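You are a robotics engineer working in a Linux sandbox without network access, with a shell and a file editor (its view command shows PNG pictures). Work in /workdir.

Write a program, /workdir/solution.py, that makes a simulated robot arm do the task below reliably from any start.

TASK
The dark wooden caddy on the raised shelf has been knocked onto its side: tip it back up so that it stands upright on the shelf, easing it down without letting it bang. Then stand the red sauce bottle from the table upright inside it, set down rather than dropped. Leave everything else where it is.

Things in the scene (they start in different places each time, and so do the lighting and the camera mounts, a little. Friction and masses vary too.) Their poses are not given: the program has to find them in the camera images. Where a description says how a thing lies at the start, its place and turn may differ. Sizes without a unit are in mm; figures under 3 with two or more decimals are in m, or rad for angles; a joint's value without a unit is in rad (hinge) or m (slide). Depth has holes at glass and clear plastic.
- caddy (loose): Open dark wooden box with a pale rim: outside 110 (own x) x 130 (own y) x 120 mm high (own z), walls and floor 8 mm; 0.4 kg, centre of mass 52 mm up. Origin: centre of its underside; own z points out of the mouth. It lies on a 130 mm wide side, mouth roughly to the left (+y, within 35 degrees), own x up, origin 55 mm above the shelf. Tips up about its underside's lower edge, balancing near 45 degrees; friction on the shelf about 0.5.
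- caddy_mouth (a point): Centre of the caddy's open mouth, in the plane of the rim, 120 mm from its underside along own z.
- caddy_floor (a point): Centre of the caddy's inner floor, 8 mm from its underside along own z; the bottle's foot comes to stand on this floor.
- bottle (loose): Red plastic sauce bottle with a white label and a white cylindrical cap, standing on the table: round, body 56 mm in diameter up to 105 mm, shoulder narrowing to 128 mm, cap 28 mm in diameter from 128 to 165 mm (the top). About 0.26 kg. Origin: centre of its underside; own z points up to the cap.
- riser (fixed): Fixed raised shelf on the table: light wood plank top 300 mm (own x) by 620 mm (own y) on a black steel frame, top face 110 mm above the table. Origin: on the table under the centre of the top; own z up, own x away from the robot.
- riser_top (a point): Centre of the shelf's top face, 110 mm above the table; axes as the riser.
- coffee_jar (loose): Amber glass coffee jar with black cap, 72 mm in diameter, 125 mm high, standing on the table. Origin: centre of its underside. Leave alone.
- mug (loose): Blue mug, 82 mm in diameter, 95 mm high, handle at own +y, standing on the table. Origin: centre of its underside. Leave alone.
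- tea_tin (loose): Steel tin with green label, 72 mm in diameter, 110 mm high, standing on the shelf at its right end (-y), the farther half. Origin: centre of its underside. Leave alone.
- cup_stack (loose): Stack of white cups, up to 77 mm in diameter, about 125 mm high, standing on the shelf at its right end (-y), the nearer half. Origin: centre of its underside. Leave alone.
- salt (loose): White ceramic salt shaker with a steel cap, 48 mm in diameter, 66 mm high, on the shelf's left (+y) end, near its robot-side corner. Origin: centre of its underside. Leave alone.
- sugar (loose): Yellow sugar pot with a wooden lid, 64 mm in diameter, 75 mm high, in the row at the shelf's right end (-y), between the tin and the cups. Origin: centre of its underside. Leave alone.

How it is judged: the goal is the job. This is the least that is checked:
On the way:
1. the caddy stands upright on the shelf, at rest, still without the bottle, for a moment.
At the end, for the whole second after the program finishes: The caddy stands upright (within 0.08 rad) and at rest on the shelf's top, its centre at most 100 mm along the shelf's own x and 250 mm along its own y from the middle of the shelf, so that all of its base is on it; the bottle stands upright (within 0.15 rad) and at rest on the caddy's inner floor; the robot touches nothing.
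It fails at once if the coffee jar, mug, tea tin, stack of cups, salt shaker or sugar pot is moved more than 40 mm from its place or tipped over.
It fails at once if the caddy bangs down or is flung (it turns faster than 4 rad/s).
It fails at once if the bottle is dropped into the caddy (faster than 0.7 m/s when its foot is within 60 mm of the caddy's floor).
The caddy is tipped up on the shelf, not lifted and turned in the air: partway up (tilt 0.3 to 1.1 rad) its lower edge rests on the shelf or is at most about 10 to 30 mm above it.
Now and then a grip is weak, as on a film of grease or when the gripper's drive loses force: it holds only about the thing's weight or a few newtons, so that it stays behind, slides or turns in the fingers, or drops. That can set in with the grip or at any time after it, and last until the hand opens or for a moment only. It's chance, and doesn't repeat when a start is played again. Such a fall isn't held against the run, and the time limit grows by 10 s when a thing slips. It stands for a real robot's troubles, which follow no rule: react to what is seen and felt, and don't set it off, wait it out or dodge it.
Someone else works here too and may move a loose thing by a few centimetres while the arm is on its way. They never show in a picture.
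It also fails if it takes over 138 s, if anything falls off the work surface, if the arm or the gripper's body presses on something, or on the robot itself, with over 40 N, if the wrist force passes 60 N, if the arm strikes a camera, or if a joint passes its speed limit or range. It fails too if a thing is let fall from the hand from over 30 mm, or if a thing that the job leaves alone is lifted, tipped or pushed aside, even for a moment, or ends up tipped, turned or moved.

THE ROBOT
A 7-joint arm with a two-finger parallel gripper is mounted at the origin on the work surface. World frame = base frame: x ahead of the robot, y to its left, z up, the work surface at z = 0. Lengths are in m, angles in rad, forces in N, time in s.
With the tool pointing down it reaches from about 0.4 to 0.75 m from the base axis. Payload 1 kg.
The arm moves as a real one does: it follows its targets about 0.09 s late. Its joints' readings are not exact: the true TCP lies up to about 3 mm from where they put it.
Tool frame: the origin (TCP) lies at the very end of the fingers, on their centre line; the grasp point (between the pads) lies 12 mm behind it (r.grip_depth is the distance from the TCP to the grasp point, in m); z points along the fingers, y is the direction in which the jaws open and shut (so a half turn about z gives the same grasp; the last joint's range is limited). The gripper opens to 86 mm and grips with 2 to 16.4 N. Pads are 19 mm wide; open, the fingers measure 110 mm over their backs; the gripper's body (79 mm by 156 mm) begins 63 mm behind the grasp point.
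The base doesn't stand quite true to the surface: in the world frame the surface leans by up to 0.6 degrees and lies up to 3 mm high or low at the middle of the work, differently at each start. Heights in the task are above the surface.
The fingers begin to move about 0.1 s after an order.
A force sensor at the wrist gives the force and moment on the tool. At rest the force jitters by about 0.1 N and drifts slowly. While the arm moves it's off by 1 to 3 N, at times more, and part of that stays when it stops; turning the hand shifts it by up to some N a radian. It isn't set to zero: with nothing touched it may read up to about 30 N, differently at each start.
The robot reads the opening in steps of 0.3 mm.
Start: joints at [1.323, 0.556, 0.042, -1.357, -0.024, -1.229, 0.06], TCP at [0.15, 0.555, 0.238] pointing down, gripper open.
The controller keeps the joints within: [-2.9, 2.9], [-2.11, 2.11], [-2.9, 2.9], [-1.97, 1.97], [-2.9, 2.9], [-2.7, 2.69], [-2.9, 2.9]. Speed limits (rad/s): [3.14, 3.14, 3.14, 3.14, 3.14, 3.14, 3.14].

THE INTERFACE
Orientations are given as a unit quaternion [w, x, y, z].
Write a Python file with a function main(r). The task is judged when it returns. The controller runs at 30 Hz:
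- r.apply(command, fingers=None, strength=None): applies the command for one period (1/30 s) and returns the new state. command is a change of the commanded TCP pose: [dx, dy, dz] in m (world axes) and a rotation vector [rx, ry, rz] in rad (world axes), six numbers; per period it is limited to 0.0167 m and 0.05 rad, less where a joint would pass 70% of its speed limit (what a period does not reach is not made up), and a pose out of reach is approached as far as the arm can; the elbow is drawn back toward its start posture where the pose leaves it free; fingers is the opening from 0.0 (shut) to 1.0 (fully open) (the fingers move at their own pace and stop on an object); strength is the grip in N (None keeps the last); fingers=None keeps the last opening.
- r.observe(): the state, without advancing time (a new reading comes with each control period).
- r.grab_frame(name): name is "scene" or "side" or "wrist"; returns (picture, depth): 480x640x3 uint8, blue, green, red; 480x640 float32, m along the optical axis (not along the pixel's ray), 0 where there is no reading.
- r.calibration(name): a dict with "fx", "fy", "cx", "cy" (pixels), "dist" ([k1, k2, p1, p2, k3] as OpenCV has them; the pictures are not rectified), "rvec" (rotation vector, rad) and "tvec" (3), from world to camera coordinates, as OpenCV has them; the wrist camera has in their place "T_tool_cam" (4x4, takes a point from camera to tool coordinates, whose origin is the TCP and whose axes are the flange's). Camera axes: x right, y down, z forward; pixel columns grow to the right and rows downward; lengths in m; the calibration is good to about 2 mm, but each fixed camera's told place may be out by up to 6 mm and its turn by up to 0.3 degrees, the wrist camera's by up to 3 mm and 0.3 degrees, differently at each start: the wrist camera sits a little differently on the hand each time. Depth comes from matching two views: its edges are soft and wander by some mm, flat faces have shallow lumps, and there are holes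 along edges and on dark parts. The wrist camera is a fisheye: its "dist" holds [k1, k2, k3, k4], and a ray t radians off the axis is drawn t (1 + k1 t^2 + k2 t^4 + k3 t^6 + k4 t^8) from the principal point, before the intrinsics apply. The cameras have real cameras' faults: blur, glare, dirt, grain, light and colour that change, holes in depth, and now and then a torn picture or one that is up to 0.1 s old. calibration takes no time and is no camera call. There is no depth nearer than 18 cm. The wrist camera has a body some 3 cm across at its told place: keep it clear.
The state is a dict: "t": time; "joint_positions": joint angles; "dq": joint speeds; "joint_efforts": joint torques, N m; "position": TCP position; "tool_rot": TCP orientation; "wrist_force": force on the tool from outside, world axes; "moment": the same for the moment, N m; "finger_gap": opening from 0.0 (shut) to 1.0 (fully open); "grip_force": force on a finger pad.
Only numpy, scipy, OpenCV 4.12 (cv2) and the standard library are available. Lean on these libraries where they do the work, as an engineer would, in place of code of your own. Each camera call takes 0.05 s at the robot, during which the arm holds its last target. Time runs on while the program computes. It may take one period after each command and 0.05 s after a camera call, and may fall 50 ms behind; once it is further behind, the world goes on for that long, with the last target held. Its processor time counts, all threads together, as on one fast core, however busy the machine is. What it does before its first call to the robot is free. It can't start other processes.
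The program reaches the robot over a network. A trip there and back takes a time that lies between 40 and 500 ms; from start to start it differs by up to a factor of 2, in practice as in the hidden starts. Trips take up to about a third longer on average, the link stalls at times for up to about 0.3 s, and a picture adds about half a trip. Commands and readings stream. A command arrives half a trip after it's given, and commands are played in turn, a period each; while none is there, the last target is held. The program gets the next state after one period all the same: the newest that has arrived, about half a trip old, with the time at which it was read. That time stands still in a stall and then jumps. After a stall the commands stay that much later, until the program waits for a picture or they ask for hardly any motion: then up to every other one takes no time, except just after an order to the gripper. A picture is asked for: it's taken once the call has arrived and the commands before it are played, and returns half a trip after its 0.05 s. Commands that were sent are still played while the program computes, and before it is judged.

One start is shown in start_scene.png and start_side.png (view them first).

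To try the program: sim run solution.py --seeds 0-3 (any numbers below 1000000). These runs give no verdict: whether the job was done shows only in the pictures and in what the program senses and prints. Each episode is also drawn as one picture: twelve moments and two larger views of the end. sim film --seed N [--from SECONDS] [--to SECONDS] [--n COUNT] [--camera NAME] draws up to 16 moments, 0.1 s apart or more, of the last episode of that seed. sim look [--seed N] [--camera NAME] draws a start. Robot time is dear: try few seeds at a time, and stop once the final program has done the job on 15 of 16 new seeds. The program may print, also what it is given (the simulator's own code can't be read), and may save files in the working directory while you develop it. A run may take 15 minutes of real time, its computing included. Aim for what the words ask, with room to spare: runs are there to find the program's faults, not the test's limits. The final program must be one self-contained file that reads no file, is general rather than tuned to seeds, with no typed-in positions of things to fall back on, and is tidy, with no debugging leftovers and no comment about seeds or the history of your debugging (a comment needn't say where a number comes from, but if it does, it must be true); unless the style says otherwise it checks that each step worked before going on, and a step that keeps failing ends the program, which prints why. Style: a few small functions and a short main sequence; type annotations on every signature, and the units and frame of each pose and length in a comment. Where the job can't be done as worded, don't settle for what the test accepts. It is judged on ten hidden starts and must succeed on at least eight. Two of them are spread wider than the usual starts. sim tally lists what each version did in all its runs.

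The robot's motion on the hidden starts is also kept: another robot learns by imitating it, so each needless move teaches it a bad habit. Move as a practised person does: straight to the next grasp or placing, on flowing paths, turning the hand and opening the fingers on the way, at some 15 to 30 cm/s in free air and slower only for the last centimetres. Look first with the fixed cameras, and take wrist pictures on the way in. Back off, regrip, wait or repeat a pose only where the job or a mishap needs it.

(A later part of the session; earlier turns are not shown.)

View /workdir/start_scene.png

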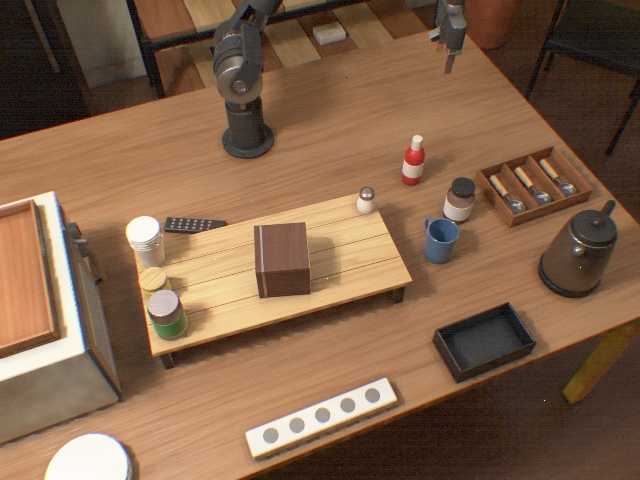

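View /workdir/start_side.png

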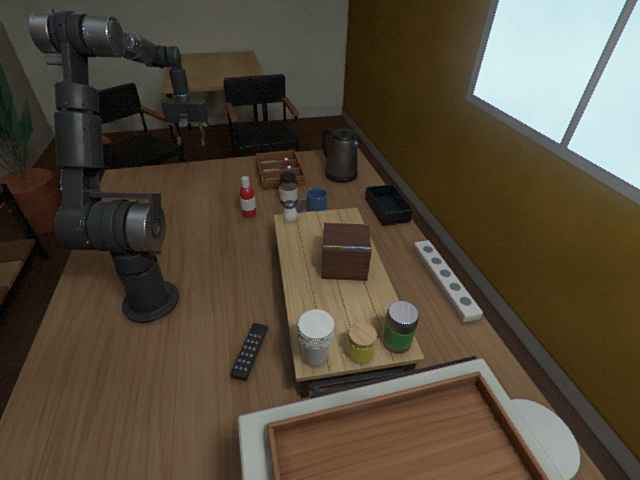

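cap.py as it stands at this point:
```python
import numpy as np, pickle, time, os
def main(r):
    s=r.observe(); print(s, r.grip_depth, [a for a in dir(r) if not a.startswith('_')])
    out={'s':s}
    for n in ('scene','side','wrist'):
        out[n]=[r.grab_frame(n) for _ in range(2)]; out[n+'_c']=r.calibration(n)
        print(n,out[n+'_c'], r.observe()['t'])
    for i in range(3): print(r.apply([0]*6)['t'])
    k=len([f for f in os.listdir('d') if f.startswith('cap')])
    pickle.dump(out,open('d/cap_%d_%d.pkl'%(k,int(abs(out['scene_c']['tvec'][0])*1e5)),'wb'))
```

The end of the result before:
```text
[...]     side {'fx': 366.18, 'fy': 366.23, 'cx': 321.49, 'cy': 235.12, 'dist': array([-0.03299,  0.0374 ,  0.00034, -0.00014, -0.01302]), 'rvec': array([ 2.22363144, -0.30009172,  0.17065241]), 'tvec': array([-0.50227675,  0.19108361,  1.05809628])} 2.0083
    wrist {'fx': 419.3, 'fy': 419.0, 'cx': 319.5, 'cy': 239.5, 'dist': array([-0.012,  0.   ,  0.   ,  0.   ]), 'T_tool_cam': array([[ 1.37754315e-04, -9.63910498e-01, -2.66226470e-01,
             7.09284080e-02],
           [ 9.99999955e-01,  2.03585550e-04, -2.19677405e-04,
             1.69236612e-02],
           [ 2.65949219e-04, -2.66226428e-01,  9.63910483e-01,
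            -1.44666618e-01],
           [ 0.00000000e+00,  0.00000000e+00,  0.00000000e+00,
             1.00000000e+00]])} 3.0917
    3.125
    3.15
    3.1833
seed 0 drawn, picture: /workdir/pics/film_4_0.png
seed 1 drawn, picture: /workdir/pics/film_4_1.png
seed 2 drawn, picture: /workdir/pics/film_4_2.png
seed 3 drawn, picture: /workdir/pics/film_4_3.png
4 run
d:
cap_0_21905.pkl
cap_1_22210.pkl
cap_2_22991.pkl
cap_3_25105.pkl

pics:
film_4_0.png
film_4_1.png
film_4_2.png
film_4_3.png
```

```bash
cd /workdir; cat > v.py <<'E'
import pickle,glob,cv2,numpy as np
from scipy.spatial.transform import Rotation as Ro
rows=[]
for f in sorted(glob.glob('d/cap*')):
    o=pickle.load(open(f,'rb'))
    row=[]
    for n in ('scene','side'):
        c=o[n+'_c'];R=Ro.from_rotvec(c['rvec']).as_matrix();print(n,-R.T@c['tvec'])
        im,d=o[n][0]
        K=np.array([[c['fx'],0,c['cx']],[0,c['fy'],c['cy']],[0,0,1]])
        p=cv2.projectPoints(np.array([[.55,.1,.15]]),c['rvec'],c['tvec'],K,c['dist'])[0].ravel().astype(int)
        h=130 if n=='scene' else 90
        sl=np.s_[p[1]-h:p[1]+h,p[0]-h:p[0]+h]
        dd=d[sl];lo,hi=np.percentile(dd[dd>0],[2,98])
        dc=cv2.applyColorMap(np.clip((dd-lo)/(hi-lo)*255,0,255).astype('u1'),cv2.COLORMAP_TURBO);dc[dd==0]=0
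        row+=[cv2.resize(x,(450,450),interpolation=cv2.INTER_NEAREST) for x in (im[sl],dc)]
    rows.append(np.hstack(row))
cv2.imwrite('v.png',np.vstack(rows))
cv2.imwrite('w.png',o['wrist'][0][0])
E
python3 v.py
```

View /workdir/v.png

View /workdir/pics/film_4_0.png

View /workdir/w.png

```text
scene [ 1.37346067 -0.31265675  1.34455108]
side [ 0.27387351 -0.81880134  0.81419917]
scene [ 1.38520394 -0.30263289  1.33678792]
side [ 0.2967861  -0.82796224  0.85002453]
scene [ 1.36849116 -0.30704563  1.35306816]
side [ 0.30258561 -0.84487208  0.81865447]
scene [ 1.38189479 -0.32020545  1.30709534]
side [ 0.30893861 -0.82551467  0.83743767]
```

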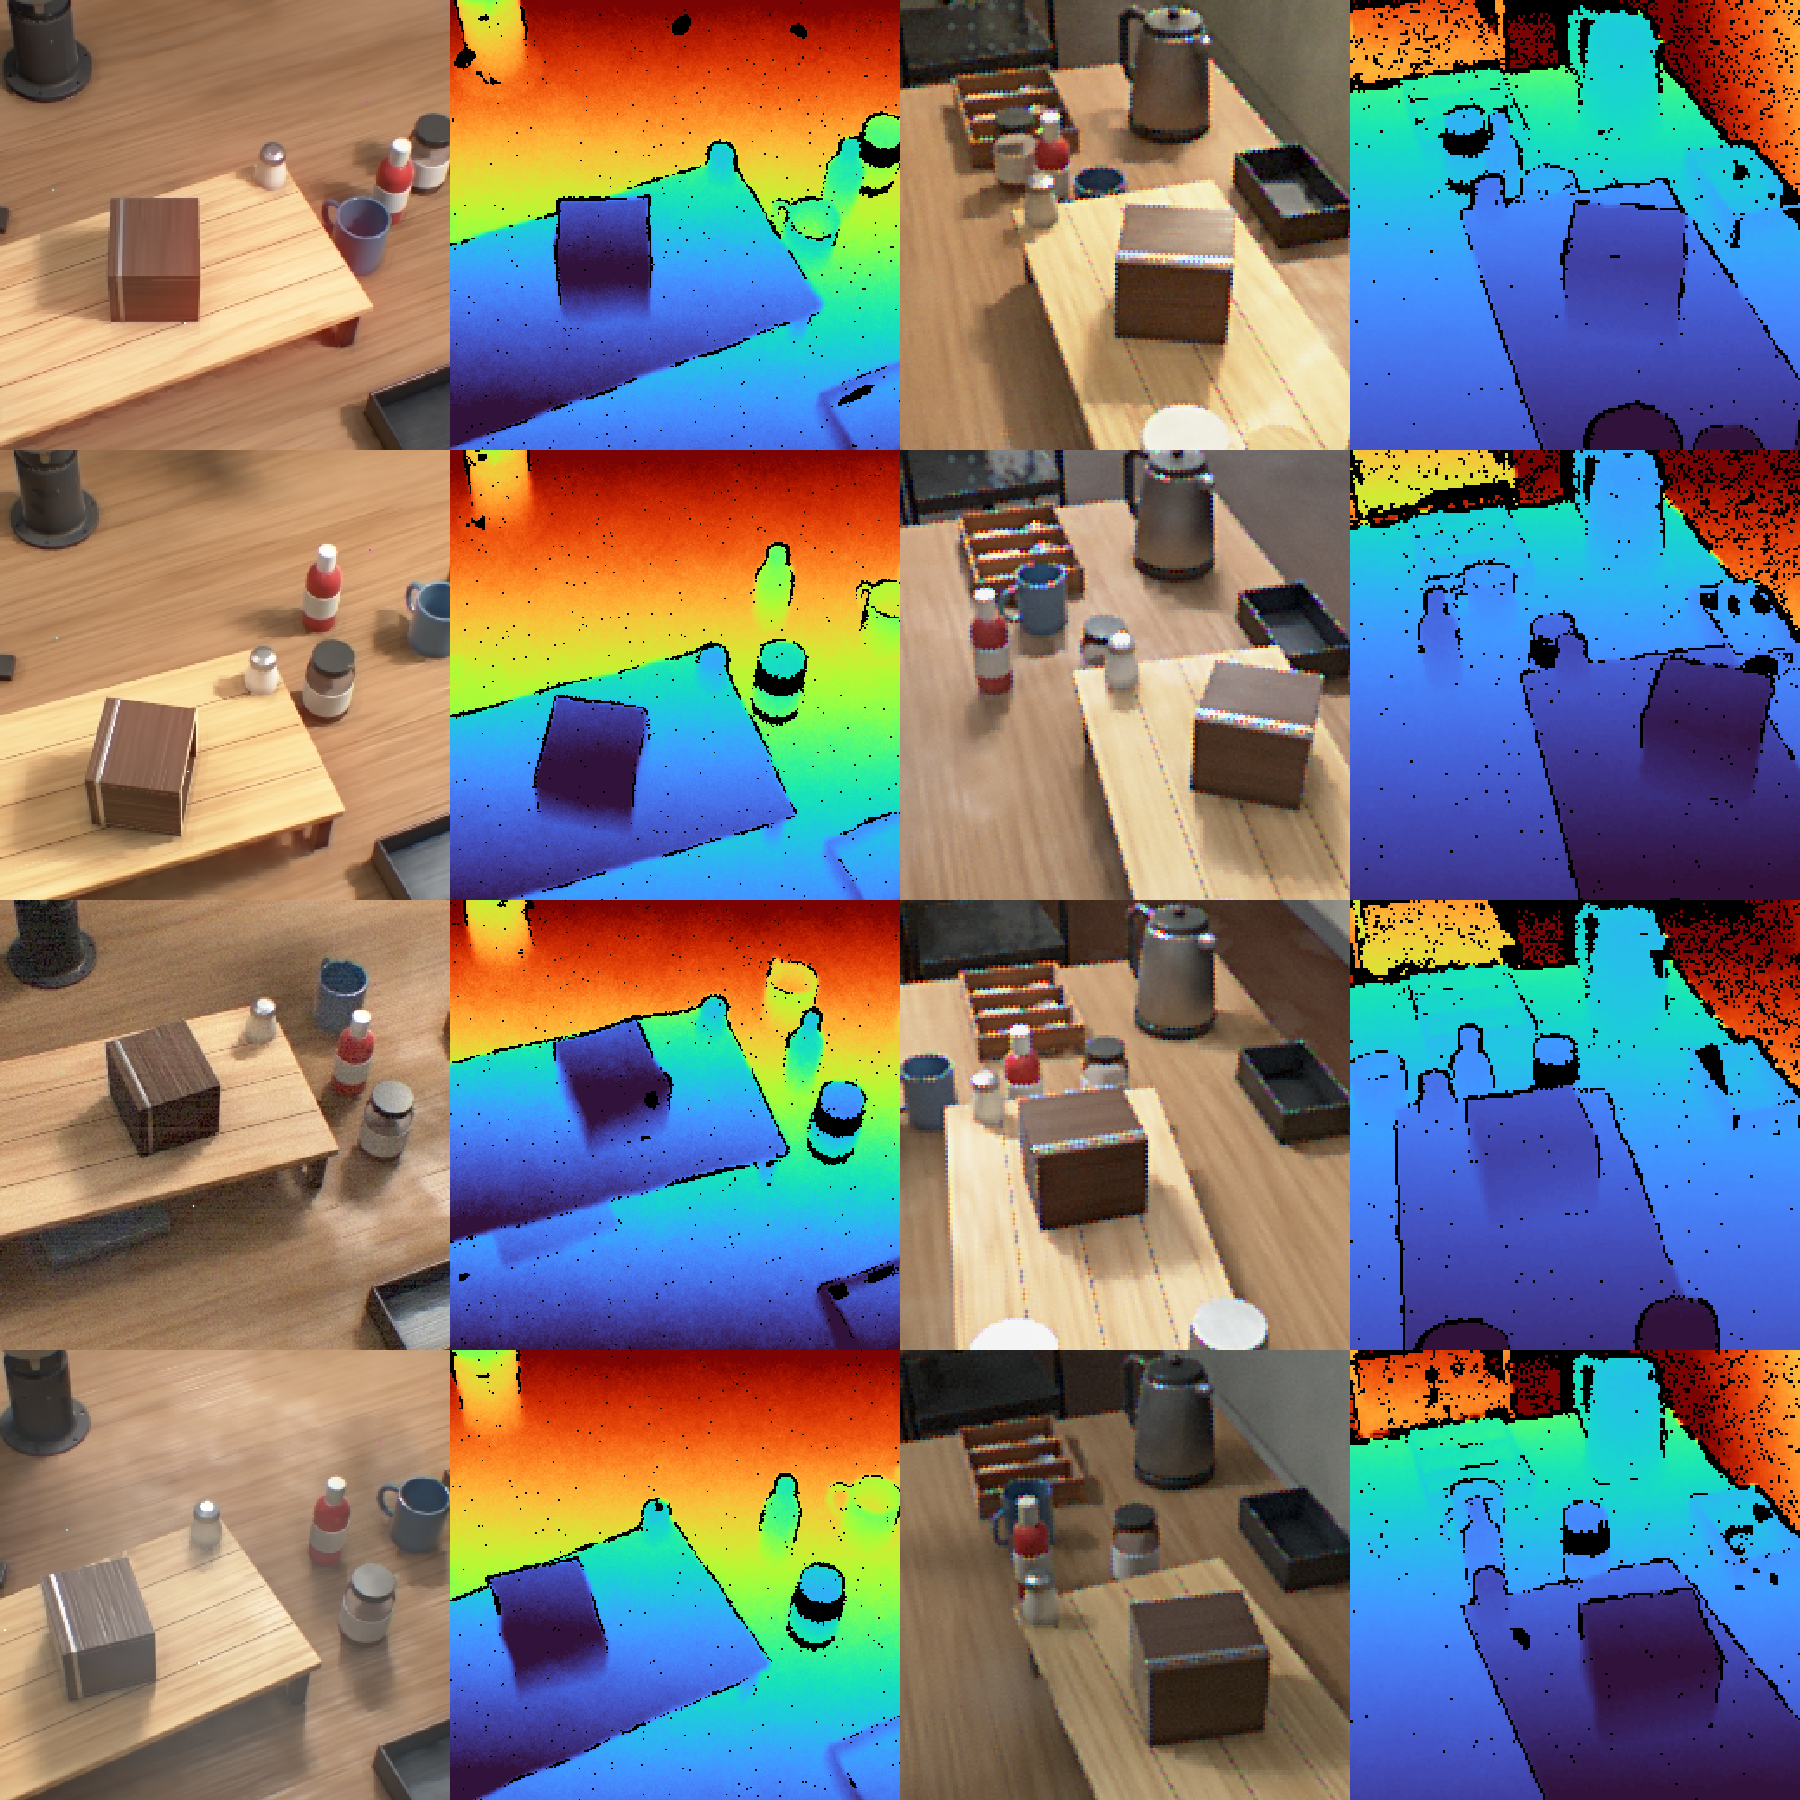

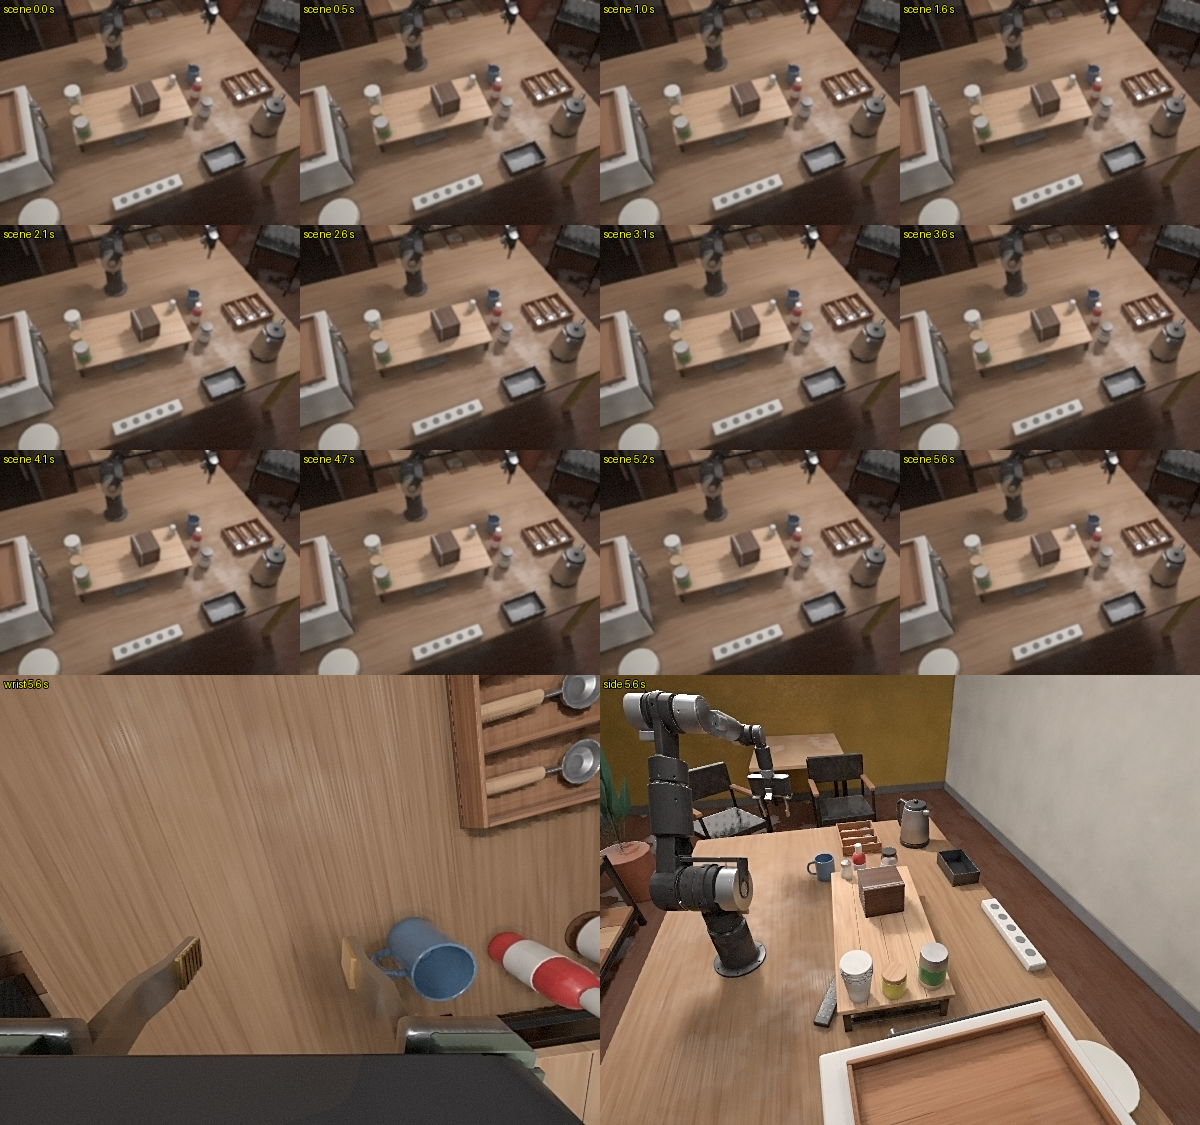

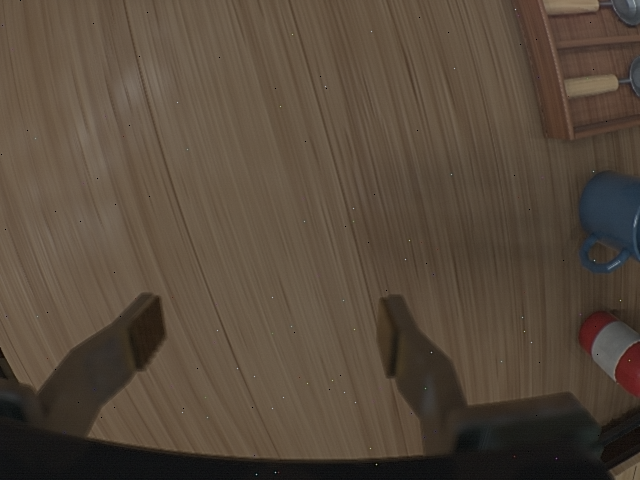

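```bash
cd /workdir; cat > v2.py <<'E'
import pickle,glob,cv2,numpy as np
from scipy.spatial.transform import Rotation as Ro
def cloud(c,d):
    K=np.array([[c['fx'],0,c['cx']],[0,c['fy'],c['cy']],[0,0,1]])
    v,u=np.nonzero(d>0)
    n=cv2.undistortPoints(np.c_[u,v].astype('f8')[:,None],K,c['dist'])[:,0]
    P=np.c_[n,np.ones(len(n))]*d[v,u,None]
    R=Ro.from_rotvec(c['rvec']).as_matrix()
    return (P-c['tvec'])@R,v,u
rows=[]
for f in sorted(glob.glob('d/cap*')):
    o=pickle.load(open(f,'rb'));row=[]
    for n in ('scene','side'):
        im,d=o[n][0];P,v,u=cloud(o[n+'_c'],d)
        k=np.argsort(P[:,2]);P=P[k];col=im[v,u][k]
        i=((0.9-P[:,0])/.002).astype(int);j=((0.7-P[:,1])/.002).astype(int)
        m=(i>=0)&(i<400)&(j>=0)&(j<560)&(P[:,2]<.3)&(P[:,2]>-.05)
        H=np.zeros((400,560,3),'u1')
        cm=cv2.applyColorMap(np.clip(P[m,2]/.26*255+10,0,255).astype('u1')[:,None],cv2.COLORMAP_TURBO)[:,0]
        H[i[m],j[m]]=cm;row.append(H)
        for z in (0,.11,.22):
            q=P[(abs(P[:,2]-z)<.02)&(P[:,0]>.25)&(P[:,0]<.75)&(abs(P[:,1]-.05)<.2)]
            print(n,z,np.median(q[:,2]).round(4),np.percentile(q[:,2],[25,75]).round(4),end=' | ')
        print()
    rows.append(np.hstack(row))
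cv2.imwrite('v.png',np.vstack(rows))
E
python3 v2.py
cat > kin.py <<'E'
import numpy as np, pickle, os
def main(r):
    L=[];cmds=[]
    def mv(d,n):
        s=np.linspace(0,1,n+1);s=s*s*(3-2*s)
        for k in np.diff(s):
            c=np.array(d)*k;L.append((c,r.apply(c)))
        for _ in range(25):L.append((np.zeros(6),r.apply(np.zeros(6))))
    mv([0,0,0,0,0,0],10)
    mv([.15,-.1,.17,0,0,0],45)
    mv([.25,-.2,0,-.78,0,0],50)
    mv([0,0,0,0,0,.6],30)
    mv([0,-.25,0,1.57,0,-.3],70)
    mv([0.05,0.1,0.05,-.78,.4,-1],60)
    pickle.dump(L,open('d/kin%d.pkl'%len(os.listdir('d')),'wb'))
E
sim run kin.py --seeds 3
```

View /workdir/v.png

```text
scene 0 -0.0056 [-0.0092 -0.0021] | scene 0.11 0.1045 [0.102 0.107] | scene 0.22 0.2136 [0.2112 0.2156] | 
side 0 -0.0087 [-0.0104 -0.0069] | side 0.11 0.1034 [0.1016 0.1055] | side 0.22 0.2124 [0.211  0.2139] | 
scene 0 0.0013 [-0.0019  0.0045] | scene 0.11 0.1102 [0.1077 0.1129] | scene 0.22 0.2194 [0.2169 0.2215] | 
side 0 0.0006 [-0.0015  0.0027] | side 0.11 0.1116 [0.1097 0.1137] | side 0.22 0.2201 [0.218  0.2217] | 
scene 0 0.011 [0.0084 0.0136] | scene 0.11 0.1214 [0.1187 0.1239] | scene 0.22 0.2303 [0.2269 0.2327] | 
side 0 0.0038 [0.0016 0.0059] | side 0.11 0.1136 [0.112  0.1153] | side 0.22 0.2221 [0.2191 0.2239] | 
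scene 0 -0.0038 [-0.0066 -0.0008] | scene 0.11 0.1058 [0.1034 0.1084] | scene 0.22 0.215 [0.2129 0.217 ] | 
side 0 -0.003 [-0.0049 -0.0011] | side 0.11 0.1052 [0.1033 0.1071] | side 0.22 0.2143 [0.2129 0.2155] | 
seed 3: ran (15.37 s)
  peaks (forces smoothed over 0.04 s; joint_speed as a share of its limit): {'wrist_N': 1.97, 'joint_speed': 0.61}
seed 3 drawn, picture: /workdir/pics/film_5_3.png
1 run
```

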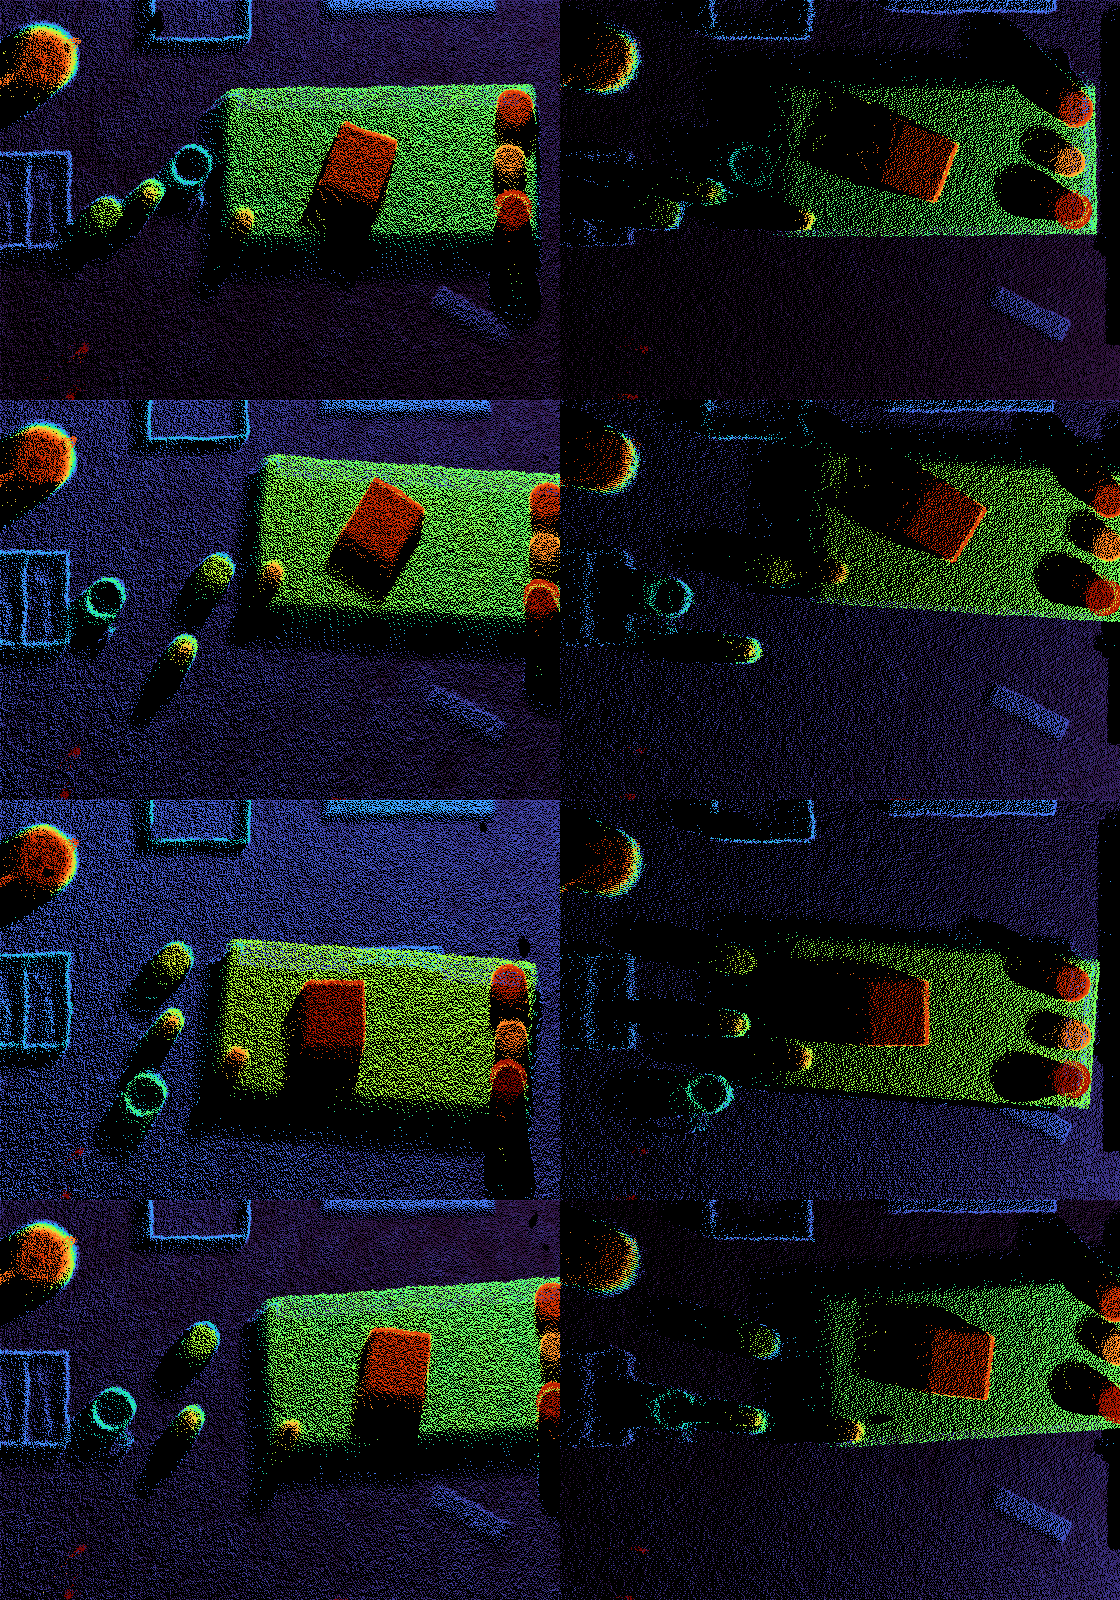

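```bash
cd /workdir; cat > kfit.py <<'E'
import pickle,glob,numpy as np
from scipy.spatial.transform import Rotation as Ro
from scipy.optimize import least_squares
np.set_printoptions(precision=4,suppress=True,linewidth=170)
L=pickle.load(open(glob.glob('d/kin*')[0],'rb'))
Q=np.array([s['joint_positions'] for c,s in L]);P=np.array([s['position'] for c,s in L]);R=Ro.from_quat([s['tool_rot'] for c,s in L],scalar_first=True)
C=np.cumsum([c for c,s in L],0)
for i in range(0,len(L),10):print(round(L[i][1]['t'],2),Q[i].round(2),(P[i]-P[0]-C[i,:3]),L[i][1]['wrist_force'].round(1))
import itertools
def fk(Q,sg,x):
    Rr=Ro.identity(len(Q));p=np.zeros((len(Q),3))
    ax=np.eye(3)[[2,1,2,1,2,1,2]]
    for j in range(7):
        p=p+Rr.apply(x[3*j:3*j+3]);Rr=Rr*Ro.from_rotvec(np.outer(Q[:,j]*sg[j],ax[j]))
    return p+Rr.apply(x[21:24]),Rr
best=[]
for sg in itertools.product([1,-1],repeat=7):
    _,Rr=fk(Q[::10],sg,np.zeros(24));E=Rr.inv()*R[::10]
    best.append(((E*E.mean().inv()).magnitude().mean(),sg,E.mean().as_rotvec()))
best.sort(key=lambda b:b[0]);print(best[:3])
sg=best[0][1]
idx=[5,9,11,12,14,15,17,23]
def mk(y):
    x=np.zeros(24);x[idx]=y;return x
s=least_squares(lambda y:np.r_[(fk(Q,sg,mk(y))[0]-P).ravel(),y*1e-3],np.zeros(len(idx)));print(s.x,np.abs(s.fun).max())
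E
python3 kfit.py
```

View /workdir/pics/film_5_3.png

```text
0.0 [ 1.32  0.57  0.04 -1.37 -0.02 -1.23  0.06] [0. 0. 0.] [ 4.5 -0.1  0.3]
0.21 [ 1.32  0.57  0.04 -1.37 -0.02 -1.23  0.06] [0.0001 0.0002 0.0003] [4.4 0.  0.8]
0.55 [ 1.32  0.57  0.04 -1.37 -0.02 -1.23  0.06] [0.0001 0.0003 0.0005] [4.9 0.  1. ]
0.88 [ 1.32  0.57  0.04 -1.37 -0.02 -1.23  0.06] [0.0003 0.0004 0.001 ] [5. 0. 1.]
1.22 [ 1.32  0.57  0.04 -1.37 -0.02 -1.23  0.06] [-0.007   0.0054 -0.0072] [ 4.5 -0.   1.2]
1.54 [ 1.32  0.57  0.04 -1.37 -0.02 -1.23  0.06] [-0.0433  0.0285 -0.0479] [4.1 0.1 0.1]
1.88 [ 1.26  0.51  0.04 -1.33 -0.02 -1.3  -0.01] [-0.0596  0.0444 -0.0611] [ 4.4 -0.3  0.1]
2.21 [ 1.17  0.46  0.03 -1.26 -0.02 -1.42 -0.1 ] [-0.0548  0.0416 -0.0555] [4.7 0.  1.1]
2.54 [ 1.07  0.43  0.03 -1.15 -0.02 -1.55 -0.2 ] [-0.0222  0.0202 -0.0206] [ 5.6 -0.4  2.2]
2.88 [ 1.01  0.43  0.04 -1.07 -0.02 -1.64 -0.26] [0.001  0.0045 0.0079] [ 4.7 -0.3  1.2]
3.21 [ 1.    0.43  0.05 -1.07 -0.02 -1.64 -0.26] [0.002  0.0043 0.0098] [ 4.7 -0.1  1. ]
3.52 [ 1.    0.43  0.06 -1.07 -0.02 -1.64 -0.26] [-0.0075  0.0125  0.0097] [ 4.7 -0.   0.9]
3.88 [ 0.99  0.43  0.06 -1.07 -0.03 -1.65 -0.26] [-0.0574  0.0506  0.0107] [4.3 0.7 0.9]
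4.22 [ 0.94  0.49  0.07 -0.98 -0.1  -1.77 -0.31] [-0.0927  0.0783  0.0122] [5.5 0.2 1.1]
4.55 [ 0.86  0.63  0.08 -0.81 -0.26 -1.96 -0.44] [-0.0948  0.0812  0.0115] [4.5 1.  1.2]
4.86 [ 0.79  0.79  0.08 -0.62 -0.47 -2.11 -0.62] [-0.0698  0.0626  0.0099] [4.8 0.6 0.1]
5.2 [ 0.73  0.96  0.07 -0.39 -0.7  -2.22 -0.83] [-0.0151  0.0202  0.007 ] [ 4.7 -0.5  0.4]
5.53 [ 0.72  1.04  0.06 -0.28 -0.79 -2.26 -0.93] [0.0029 0.0049 0.0066] [4.8 0.1 0.2]
5.88 [ 0.72  1.04  0.05 -0.27 -0.79 -2.26 -0.93] [0.0029 0.0026 0.0108] [4.6 0.2 0.4]
6.19 [ 0.72  1.04  0.04 -0.27 -0.78 -2.26 -0.94] [0.0024 0.0038 0.0098] [4.9 0.  0.7]
6.55 [ 0.75  0.95 -0.01 -0.48 -0.71 -2.12 -0.91] [0.0042 0.0049 0.0052] [4.4 0.  0.6]
6.86 [ 0.82  0.77 -0.07 -0.84 -0.68 -1.83 -0.98] [0.003  0.0059 0.0075] [4.4 0.5 0.3]
7.17 [ 0.87  0.65 -0.11 -1.07 -0.69 -1.61 -1.06] [0.0015 0.0058 0.0082] [ 3.8 -0.1  0.3]
7.54 [ 0.88  0.64 -0.13 -1.1  -0.69 -1.57 -1.08] [0.0028 0.0038 0.0103] [4.3 0.1 0.7]
7.87 [ 0.88  0.64 -0.14 -1.1  -0.68 -1.57 -1.09] [0.0018 0.0084 0.0107] [4.2 0.  0.6]
8.19 [ 0.89  0.64 -0.16 -1.1  -0.67 -1.56 -1.09] [0.0016 0.0367 0.0092] [ 4.  -0.   0.2]
8.55 [ 0.85  0.57 -0.17 -1.15 -0.59 -1.48 -1.08] [0.0026 0.0638 0.0096] [4.7 0.1 0.7]
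8.88 [ 0.74  0.44 -0.18 -1.25 -0.41 -1.33 -1.1 ] [0.0023 0.0762 0.0107] [ 4.3 -0.1  0.7]
9.22 [ 0.52  0.3  -0.18 -1.35 -0.13 -1.17 -1.25] [0.0019 0.0732 0.0122] [4.3 0.8 1.5]
9.55 [ 0.22  0.23 -0.17 -1.42  0.28 -1.11 -1.52] [0.0015 0.0596 0.0125] [ 4.2 -0.4  1.9]
9.85 [-0.06  0.23 -0.15 -1.44  0.62 -1.19 -1.76] [0.0007 0.0396 0.0167] [ 4.7 -0.8  2.7]
10.18 [-0.27  0.28 -0.12 -1.46  0.84 -1.3  -1.9 ] [0.0004 0.0081 0.0143] [ 4.3 -0.4  1.6]
10.53 [-0.36  0.3  -0.08 -1.47  0.9  -1.33 -1.93] [0.0014 0.002  0.0117] [ 4.5 -0.2  2. ]
10.82 [-0.38  0.3  -0.05 -1.48  0.9  -1.33 -1.92] [0.0024 0.0046 0.0097] [ 4.5 -0.2  2.2]
11.22 [-0.4   0.29 -0.01 -1.49  0.89 -1.32 -1.92] [-0.0018 -0.0049  0.0042] [ 4.3 -0.4  2. ]
11.55 [-0.39  0.27 -0.   -1.5   0.85 -1.27 -1.85] [-0.0098 -0.0242 -0.0033] [ 4.3 -0.7  2. ]
11.86 [-0.25  0.2   0.   -1.5   0.66 -1.13 -1.56] [-0.0155 -0.0322 -0.0077] [ 4.9 -0.5  1.5]
12.18 [-0.    0.17  0.   -1.47  0.26 -1.04 -1.  ] [-0.0203 -0.0322 -0.0113] [ 4.3 -0.8  1.2]
12.51 [ 0.24  0.25  0.   -1.32 -0.15 -1.19 -0.46] [-0.0167 -0.0227 -0.0039] [ 4.7 -0.2  1.8]
12.86 [ 0.38  0.43  0.   -1.07 -0.37 -1.49 -0.16] [-0.0069 -0.0077  0.0027] [ 4.8 -0.5  1.2]
13.18 [ 0.43  0.56  0.   -0.87 -0.46 -1.69 -0.07] [0.0004 0.0021 0.0073] [ 5.1 -0.6  1.3]
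13.55 [ 0.44  0.58 -0.   -0.84 -0.47 -1.72 -0.07] [0.0019 0.0053 0.0096] [ 4.9 -0.8  1.2]
[(np.float64(2.6570039015726976e-16), (1, 1, 1, -1, 1, -1, 1), array([-0.    , -0.    ,  3.1416])), (np.float64(0.1420184795824173), (1, 1, -1, -1, 1, -1, 1), array([-0.0602, -0.0213, -3.1249])), (np.float64(0.3426429208630383), (1, -1, 1, 1, -1, -1, -1), array([-3.0777,  0.0703,  0.1172]))]
[ 0.2636 -0.0509  0.4547 -0.0079  0.1952 -0.0062  0.1952  0.3244] 0.03023261834437585
```

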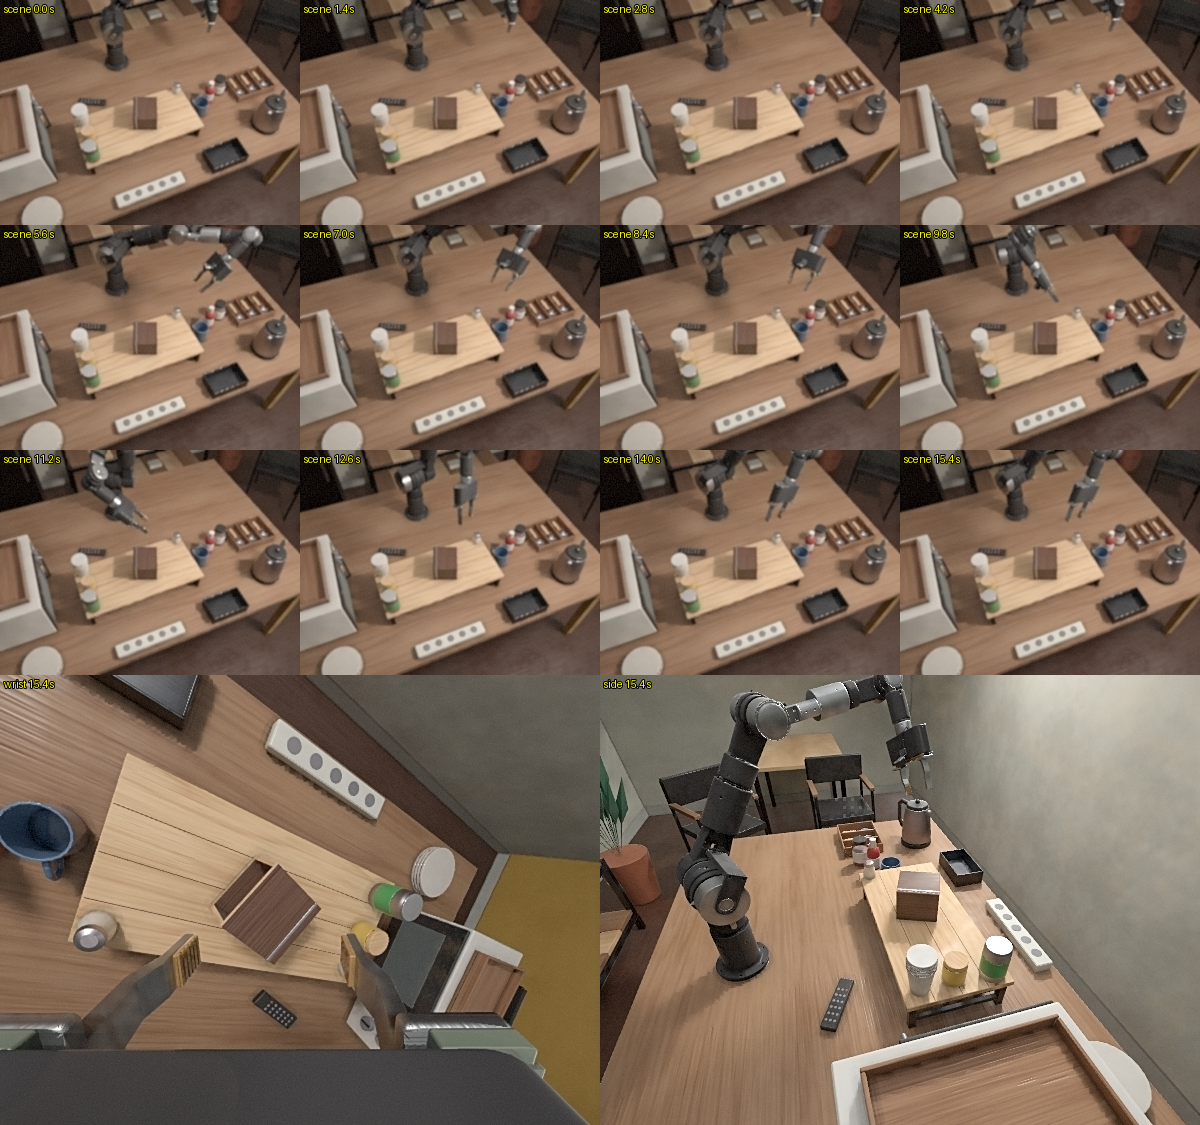

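```bash
cd /workdir; cat >> kfit.py <<'E'
for idx in ([3,5,6,9,11,12,15,17,18,21,23],[3,4,5,9,10,11,15,16,17,18,20,21,22,23],list(range(24))):
    s=least_squares(lambda y:np.r_[(fk(Q,sg,mk(y))[0]-P).ravel(),y*1e-5],np.zeros(len(idx)));print(mk(s.x).reshape(8,3),np.abs(s.fun).max())
E
python3 kfit.py | tail -24
```

```text
[[ 0.      0.      0.    ]
 [ 0.0234  0.      0.2614]
 [ 0.021   0.      0.    ]
 [-0.101   0.      0.4867]
 [ 0.0324  0.      0.    ]
 [-0.0412  0.      0.3615]
 [-0.0271  0.      0.    ]
 [ 0.0172  0.      0.3614]] 0.025047527039635142
[[ 0.      0.      0.    ]
 [ 0.      0.0943  0.2822]
 [ 0.      0.      0.    ]
 [ 0.     -0.0725  0.4531]
 [ 0.      0.      0.    ]
 [ 0.     -0.0459  0.3519]
 [-0.      0.      0.1546]
 [-0.      0.      0.1546]] 4.531299999941824e-06
[[ 0.     -0.      0.1411]
 [ 0.      0.0471  0.1411]
 [-0.      0.0471  0.2266]
 [ 0.     -0.0363  0.2266]
 [-0.     -0.0363  0.1759]
 [ 0.     -0.0229  0.1759]
 [ 0.     -0.023   0.1546]
 [-0.      0.      0.1546]] 2.2656500097621327e-06
```

```bash
cd /workdir; cat > cap.py <<'E'
import numpy as np, pickle
def main(r):
    out={'s':r.observe()}
    for n in ('scene','side'):
        out[n]=[r.grab_frame(n)]; out[n+'_c']=r.calibration(n)
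    k=int(abs(out['scene_c']['tvec'][0])*1e5)
    print(k, out['s']['position'].round(4), r.observe()['t'])
    pickle.dump(out,open('d/cap_x_%d.pkl'%k,'wb'))
E
sim run cap.py --seeds 4-27 | grep -v -e peaks -e printed -e drawn | paste - - | tee d/map.txt
```

```text
seed 4: ran (2.86 s)	    23717 [0.1491 0.5553 0.2382] 1.275
seed 5: ran (2.51 s)	    22510 [0.1492 0.5553 0.2382] 1.0333
seed 6: ran (2.17 s)	    24378 [0.1491 0.5553 0.2382] 0.7417
seed 7: ran (2.49 s)	    23428 [0.1486 0.5518 0.2355] 1.0167
seed 8: ran (2.61 s)	    20618 [0.1492 0.5553 0.2382] 1.1333
seed 9: ran (2.38 s)	    24885 [0.1483 0.5518 0.2354] 0.9083
seed 10: ran (2.8 s)	    25468 [0.1491 0.5553 0.2382] 1.275
seed 11: ran (2.43 s)	    21067 [0.1494 0.5552 0.2382] 0.9667
seed 12: ran (2.28 s)	    20584 [0.1494 0.5552 0.2382] 0.825
seed 13: ran (2.6 s)	    22655 [0.1478 0.551  0.2288] 1.1083
seed 14: ran (2.52 s)	    24111 [0.1481 0.5509 0.2288] 1.0333
seed 15: ran (2.85 s)	    25305 [0.1493 0.5552 0.2382] 1.325
seed 16: ran (2.59 s)	    24692 [0.1484 0.5518 0.2355] 1.1167
seed 17: ran (2.76 s)	    23454 [0.1493 0.5552 0.2382] 1.2417
seed 18: ran (2.79 s)	    22349 [0.1494 0.5552 0.2382] 1.2667
seed 19: ran (2.23 s)	    22671 [0.1489 0.5543 0.2316] 0.8
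seed 20: ran (2.68 s)	    26251 [0.1486 0.5517 0.2355] 1.175
seed 21: ran (2.56 s)	    26901 [0.1477 0.551  0.2288] 1.05
seed 22: ran (2.34 s)	    21122 [0.1484 0.5518 0.2355] 0.8833
seed 23: ran (2.41 s)	    19261 [0.1493 0.5552 0.2382] 0.9417
seed 24: ran (2.48 s)	    22517 [0.1494 0.5552 0.2382] 0.9583
seed 25: ran (2.78 s)	    19238 [0.1491 0.5553 0.2382] 1.25
seed 26: ran (2.8 s)	    21841 [0.1492 0.5552 0.2382] 1.2583
seed 27: ran (2.33 s)	    20108 [0.1486 0.5518 0.2355] 0.8667
24 run
```

```bash
cd /workdir; cat > per.py <<'E'
from dataclasses import dataclass
from typing import Any, Callable, NamedTuple
import cv2
import numpy as np
from scipy import ndimage
from scipy.optimize import least_squares
from scipy.spatial.transform import Rotation
Array=np.ndarray
UP=np.array([0,0,1.])
SHELF_HEIGHT=.11
def about(axis,a): return Rotation.from_rotvec(axis*a)
def cloud(c,im,d):
    K=np.array([[c['fx'],0,c['cx']],[0,c['fy'],c['cy']],[0,0,1]])
    v,u=np.nonzero(d>0)
    n=cv2.undistortPoints(np.c_[u,v].astype('f8')[:,None],K,c['dist'])[:,0]
    P=np.c_[n,np.ones(len(n))]*d[v,u,None]
    return Rotation.from_rotvec(c['rvec']).inv().apply(P-c['tvec']),im[v,u].astype(float)
def blob(p,cell=.008,opening=0):
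    ij=((p[:,:2]-p[:,:2].min(0))/cell).astype(int)
    g=np.zeros(ij.max(0)+1,bool);g[tuple(ij.T)]=1
    if opening: g=ndimage.binary_opening(g,iterations=opening)
    l,n=ndimage.label(g,np.ones((3,3)))
    return p[l[tuple(ij.T)]==1+np.argmax(np.bincount(l.ravel())[1:])]
def rect(p):
    (c,s,a)=cv2.minAreaRect(p[:,:2].astype('f4')*1000)
    return np.array(c)/1000,np.array(s)/1000,(a+45)%90-45
if __name__=='__main__':
    import pickle,glob
    np.set_printoptions(precision=3,suppress=True,linewidth=170)
    mp={l.split()[5]:l.split()[1] for l in open('d/map.txt') if l.startswith('seed')}
    ims=[]
    for f in sorted(glob.glob('d/cap*')):
        o=pickle.load(open(f,'rb'))
        P,C=cloud(o['scene_c'],*o['scene'][0])
        m=np.hypot(*P[:,:2].T)<1;P=P[m];C=C[m]
        sh=blob(P[abs(P[:,2]-.11)<.02],opening=2);z=np.median(sh[:,2])
        c,s,a=rect(sh)
        top=blob(P[(abs(P[:,2]-z-.11)<.012)&(np.linalg.norm(P[:,:2]-c,axis=1)<.25)])
        cc,ss,aa=rect(top)
        red=(C[:,2]>2.0*C[:,1])&(C[:,2]>1.8*C[:,0])&(C[:,2]>60)&(P[:,2]>0.0)&(P[:,2]<.15)
        b=blob(P[red])
        salt=P[(abs(P[:,2]-z-.055)<.012)&(P[:,1]>c[1]+.2)&(P[:,1]<c[1]+.31)&(P[:,0]>c[0]-.2)&(P[:,0]<c[0])]
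        print(mp.get(f.split('_')[-1][:-4]),'shelf',c,s,round(a),'caddy',cc,cc-c,ss,round(aa),'bottle',np.median(b,0),len(b),red.sum(),'salt',np.median(salt,0)[:2]-cc)
E
python3 per.py
```

```text
None shelf [ 0.575 -0.031] [0.311 0.566] 1 caddy [ 0.573 -0.02 ] [-0.002  0.011] [0.122 0.139] -21 bottle [0.529 0.388 0.103] 299 884 salt [-0.108  0.227]
None shelf [ 0.617 -0.099] [0.572 0.316] -4 caddy [ 0.657 -0.066] [0.04  0.033] [0.119 0.143] -31 bottle [0.417 0.319 0.107] 359 523 salt [-0.096  0.216]
None shelf [ 0.449 -0.017] [0.57  0.322] -5 caddy [0.47  0.031] [0.021 0.048] [0.141 0.124] 0 bottle [0.47  0.345 0.118] 324 490 salt [-0.077  0.191]
None shelf [ 0.572 -0.142] [0.314 0.626] 4 caddy [ 0.571 -0.097] [-0.001  0.044] [0.119 0.14 ] -7 bottle [0.423 0.797 0.014] 12 56 salt [-0.125  0.212]
25: shelf [ 0.489 -0.057] [0.626 0.319] -1 caddy [ 0.458 -0.03 ] [-0.032  0.027] [0.143 0.123] 8 bottle [0.544 0.332 0.103] 364 364 salt [-0.045  0.249]
23: shelf [ 0.607 -0.007] [0.573 0.318] -4 caddy [0.644 0.04 ] [0.037 0.047] [0.119 0.14 ] -25 bottle [0.378 0.271 0.102] 350 352 salt [-0.109  0.2  ]
27: shelf [ 0.534 -0.069] [0.559 0.315] -2 caddy [ 0.583 -0.022] [0.05  0.047] [0.121 0.141] -22 bottle [0.529 0.319 0.098] 297 298 salt [-0.123  0.195]
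12: shelf [0.466 0.008] [0.568 0.311] -3 caddy [0.481 0.005] [ 0.015 -0.003] [0.12  0.144] -28 bottle [0.569 0.387 0.1  ] 331 334 salt [-0.101  0.257]
8: shelf [ 0.55  -0.026] [0.31  0.623] 2 caddy [0.583 0.02 ] [0.034 0.046] [0.124 0.143] -9 bottle [0.508 0.361 0.097] 357 422 salt [-0.151  0.218]
11: shelf [ 0.49  -0.107] [0.579 0.317] -4 caddy [ 0.502 -0.048] [0.012 0.059] [0.123 0.142] -27 bottle [0.55  0.389 0.095] 380 493 salt [-0.081  0.196]
22: shelf [ 0.641 -0.081] [0.314 0.621] 1 caddy [0.629 0.007] [-0.011  0.088] [0.141 0.125] 13 bottle [0.474 0.817 0.012] 84 623 salt [-0.087  0.166]
26: shelf [ 0.439 -0.035] [0.315 0.576] 2 caddy [ 0.484 -0.006] [0.044 0.03 ] [0.118 0.141] -22 bottle [0.443 0.487 0.093] 371 383 salt [-0.143  0.217]
18: shelf [ 0.476 -0.098] [0.578 0.317] -4 caddy [ 0.511 -0.067] [0.035 0.032] [0.121 0.141] -5 bottle [0.675 0.232 0.11 ] 355 359 salt [-0.103  0.22 ]
5: shelf [ 0.493 -0.143] [0.627 0.316] -2 caddy [ 0.499 -0.109] [0.006 0.035] [0.124 0.143] -30 bottle [0.429 0.718 0.02 ] 124 976 salt [-0.093  0.234]
24: shelf [ 0.61  -0.101] [0.311 0.576] 1 caddy [ 0.641 -0.073] [0.031 0.028] [0.122 0.138] -26 bottle [0.473 0.336 0.102] 338 447 salt [-0.145  0.213]
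13: shelf [ 0.617 -0.096] [0.622 0.314] -3 caddy [ 0.627 -0.017] [0.01 0.08] [0.124 0.142] -33 bottle [0.638 0.321 0.103] 397 495 salt [-0.092  0.183]
19: shelf [ 0.537 -0.072] [0.627 0.314] -4 caddy [ 0.535 -0.004] [-0.002  0.068] [0.122 0.143] -9 bottle [0.39  0.438 0.1  ] 357 426 salt [-0.076  0.206]
7: shelf [0.549 0.026] [0.578 0.32 ] -3 caddy [0.532 0.08 ] [-0.017  0.054] [0.142 0.129] 7 bottle [0.589 0.412 0.108] 414 417 salt [-0.041  0.194]
17: shelf [ 0.473 -0.02 ] [0.583 0.317] -2 caddy [ 0.46  -0.002] [-0.014  0.018] [0.122 0.143] 0 bottle [0.501 0.317 0.105] 324 360 salt [-0.07   0.227]
4: shelf [ 0.548 -0.119] [0.567 0.322] -4 caddy [ 0.583 -0.112] [0.035 0.006] [0.123 0.145] -25 bottle [0.495 0.48  0.11 ] 382 384 salt [-0.087  0.246]
14: shelf [ 0.476 -0.017] [0.317 0.574] 3 caddy [0.483 0.01 ] [0.006 0.026] [0.143 0.126] 10 bottle [0.556 0.326 0.106] 394 454 salt [-0.126  0.21 ]
6: shelf [ 0.445 -0.015] [0.577 0.323] -1 caddy [0.497 0.019] [0.053 0.033] [0.118 0.141] -15 bottle [0.614 0.327 0.109] 326 338 salt [-0.156  0.203]
16: shelf [ 0.6   -0.084] [0.627 0.317] -2 caddy [ 0.599 -0.071] [-0.     0.013] [0.142 0.124] 10 bottle [0.457 0.354 0.114] 151 151 salt [-0.075  0.248]
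9: shelf [ 0.581 -0.104] [0.315 0.627] 2 caddy [ 0.578 -0.02 ] [-0.003  0.084] [0.137 0.124] 17 bottle [0.408 0.754 0.023] 198 822 salt [-0.11   0.184]
15: shelf [0.541 0.053] [0.565 0.314] -4 caddy [0.557 0.043] [ 0.016 -0.01 ] [0.117 0.144] -17 bottle [0.543 0.423 0.105] 375 375 salt [-0.098  0.25 ]
10: shelf [ 0.562 -0.115] [0.559 0.317] -4 caddy [ 0.555 -0.126] [-0.007 -0.011] [0.144 0.121] 7 bottle [0.435 0.323 0.122] 164 316 salt [-0.084  0.257]
20: shelf [ 0.572 -0.049] [0.313 0.572] 0 caddy [ 0.548 -0.058] [-0.024 -0.009] [0.143 0.126] 19 bottle [0.592 0.3   0.099] 362 475 salt [-0.056  0.243]
21: shelf [0.535 0.003] [0.562 0.321] -4 caddy [0.575 0.052] [0.041 0.049] [0.118 0.143] -28 bottle [0.551 0.389 0.12 ] 106 106 salt [-0.128  0.187]
```

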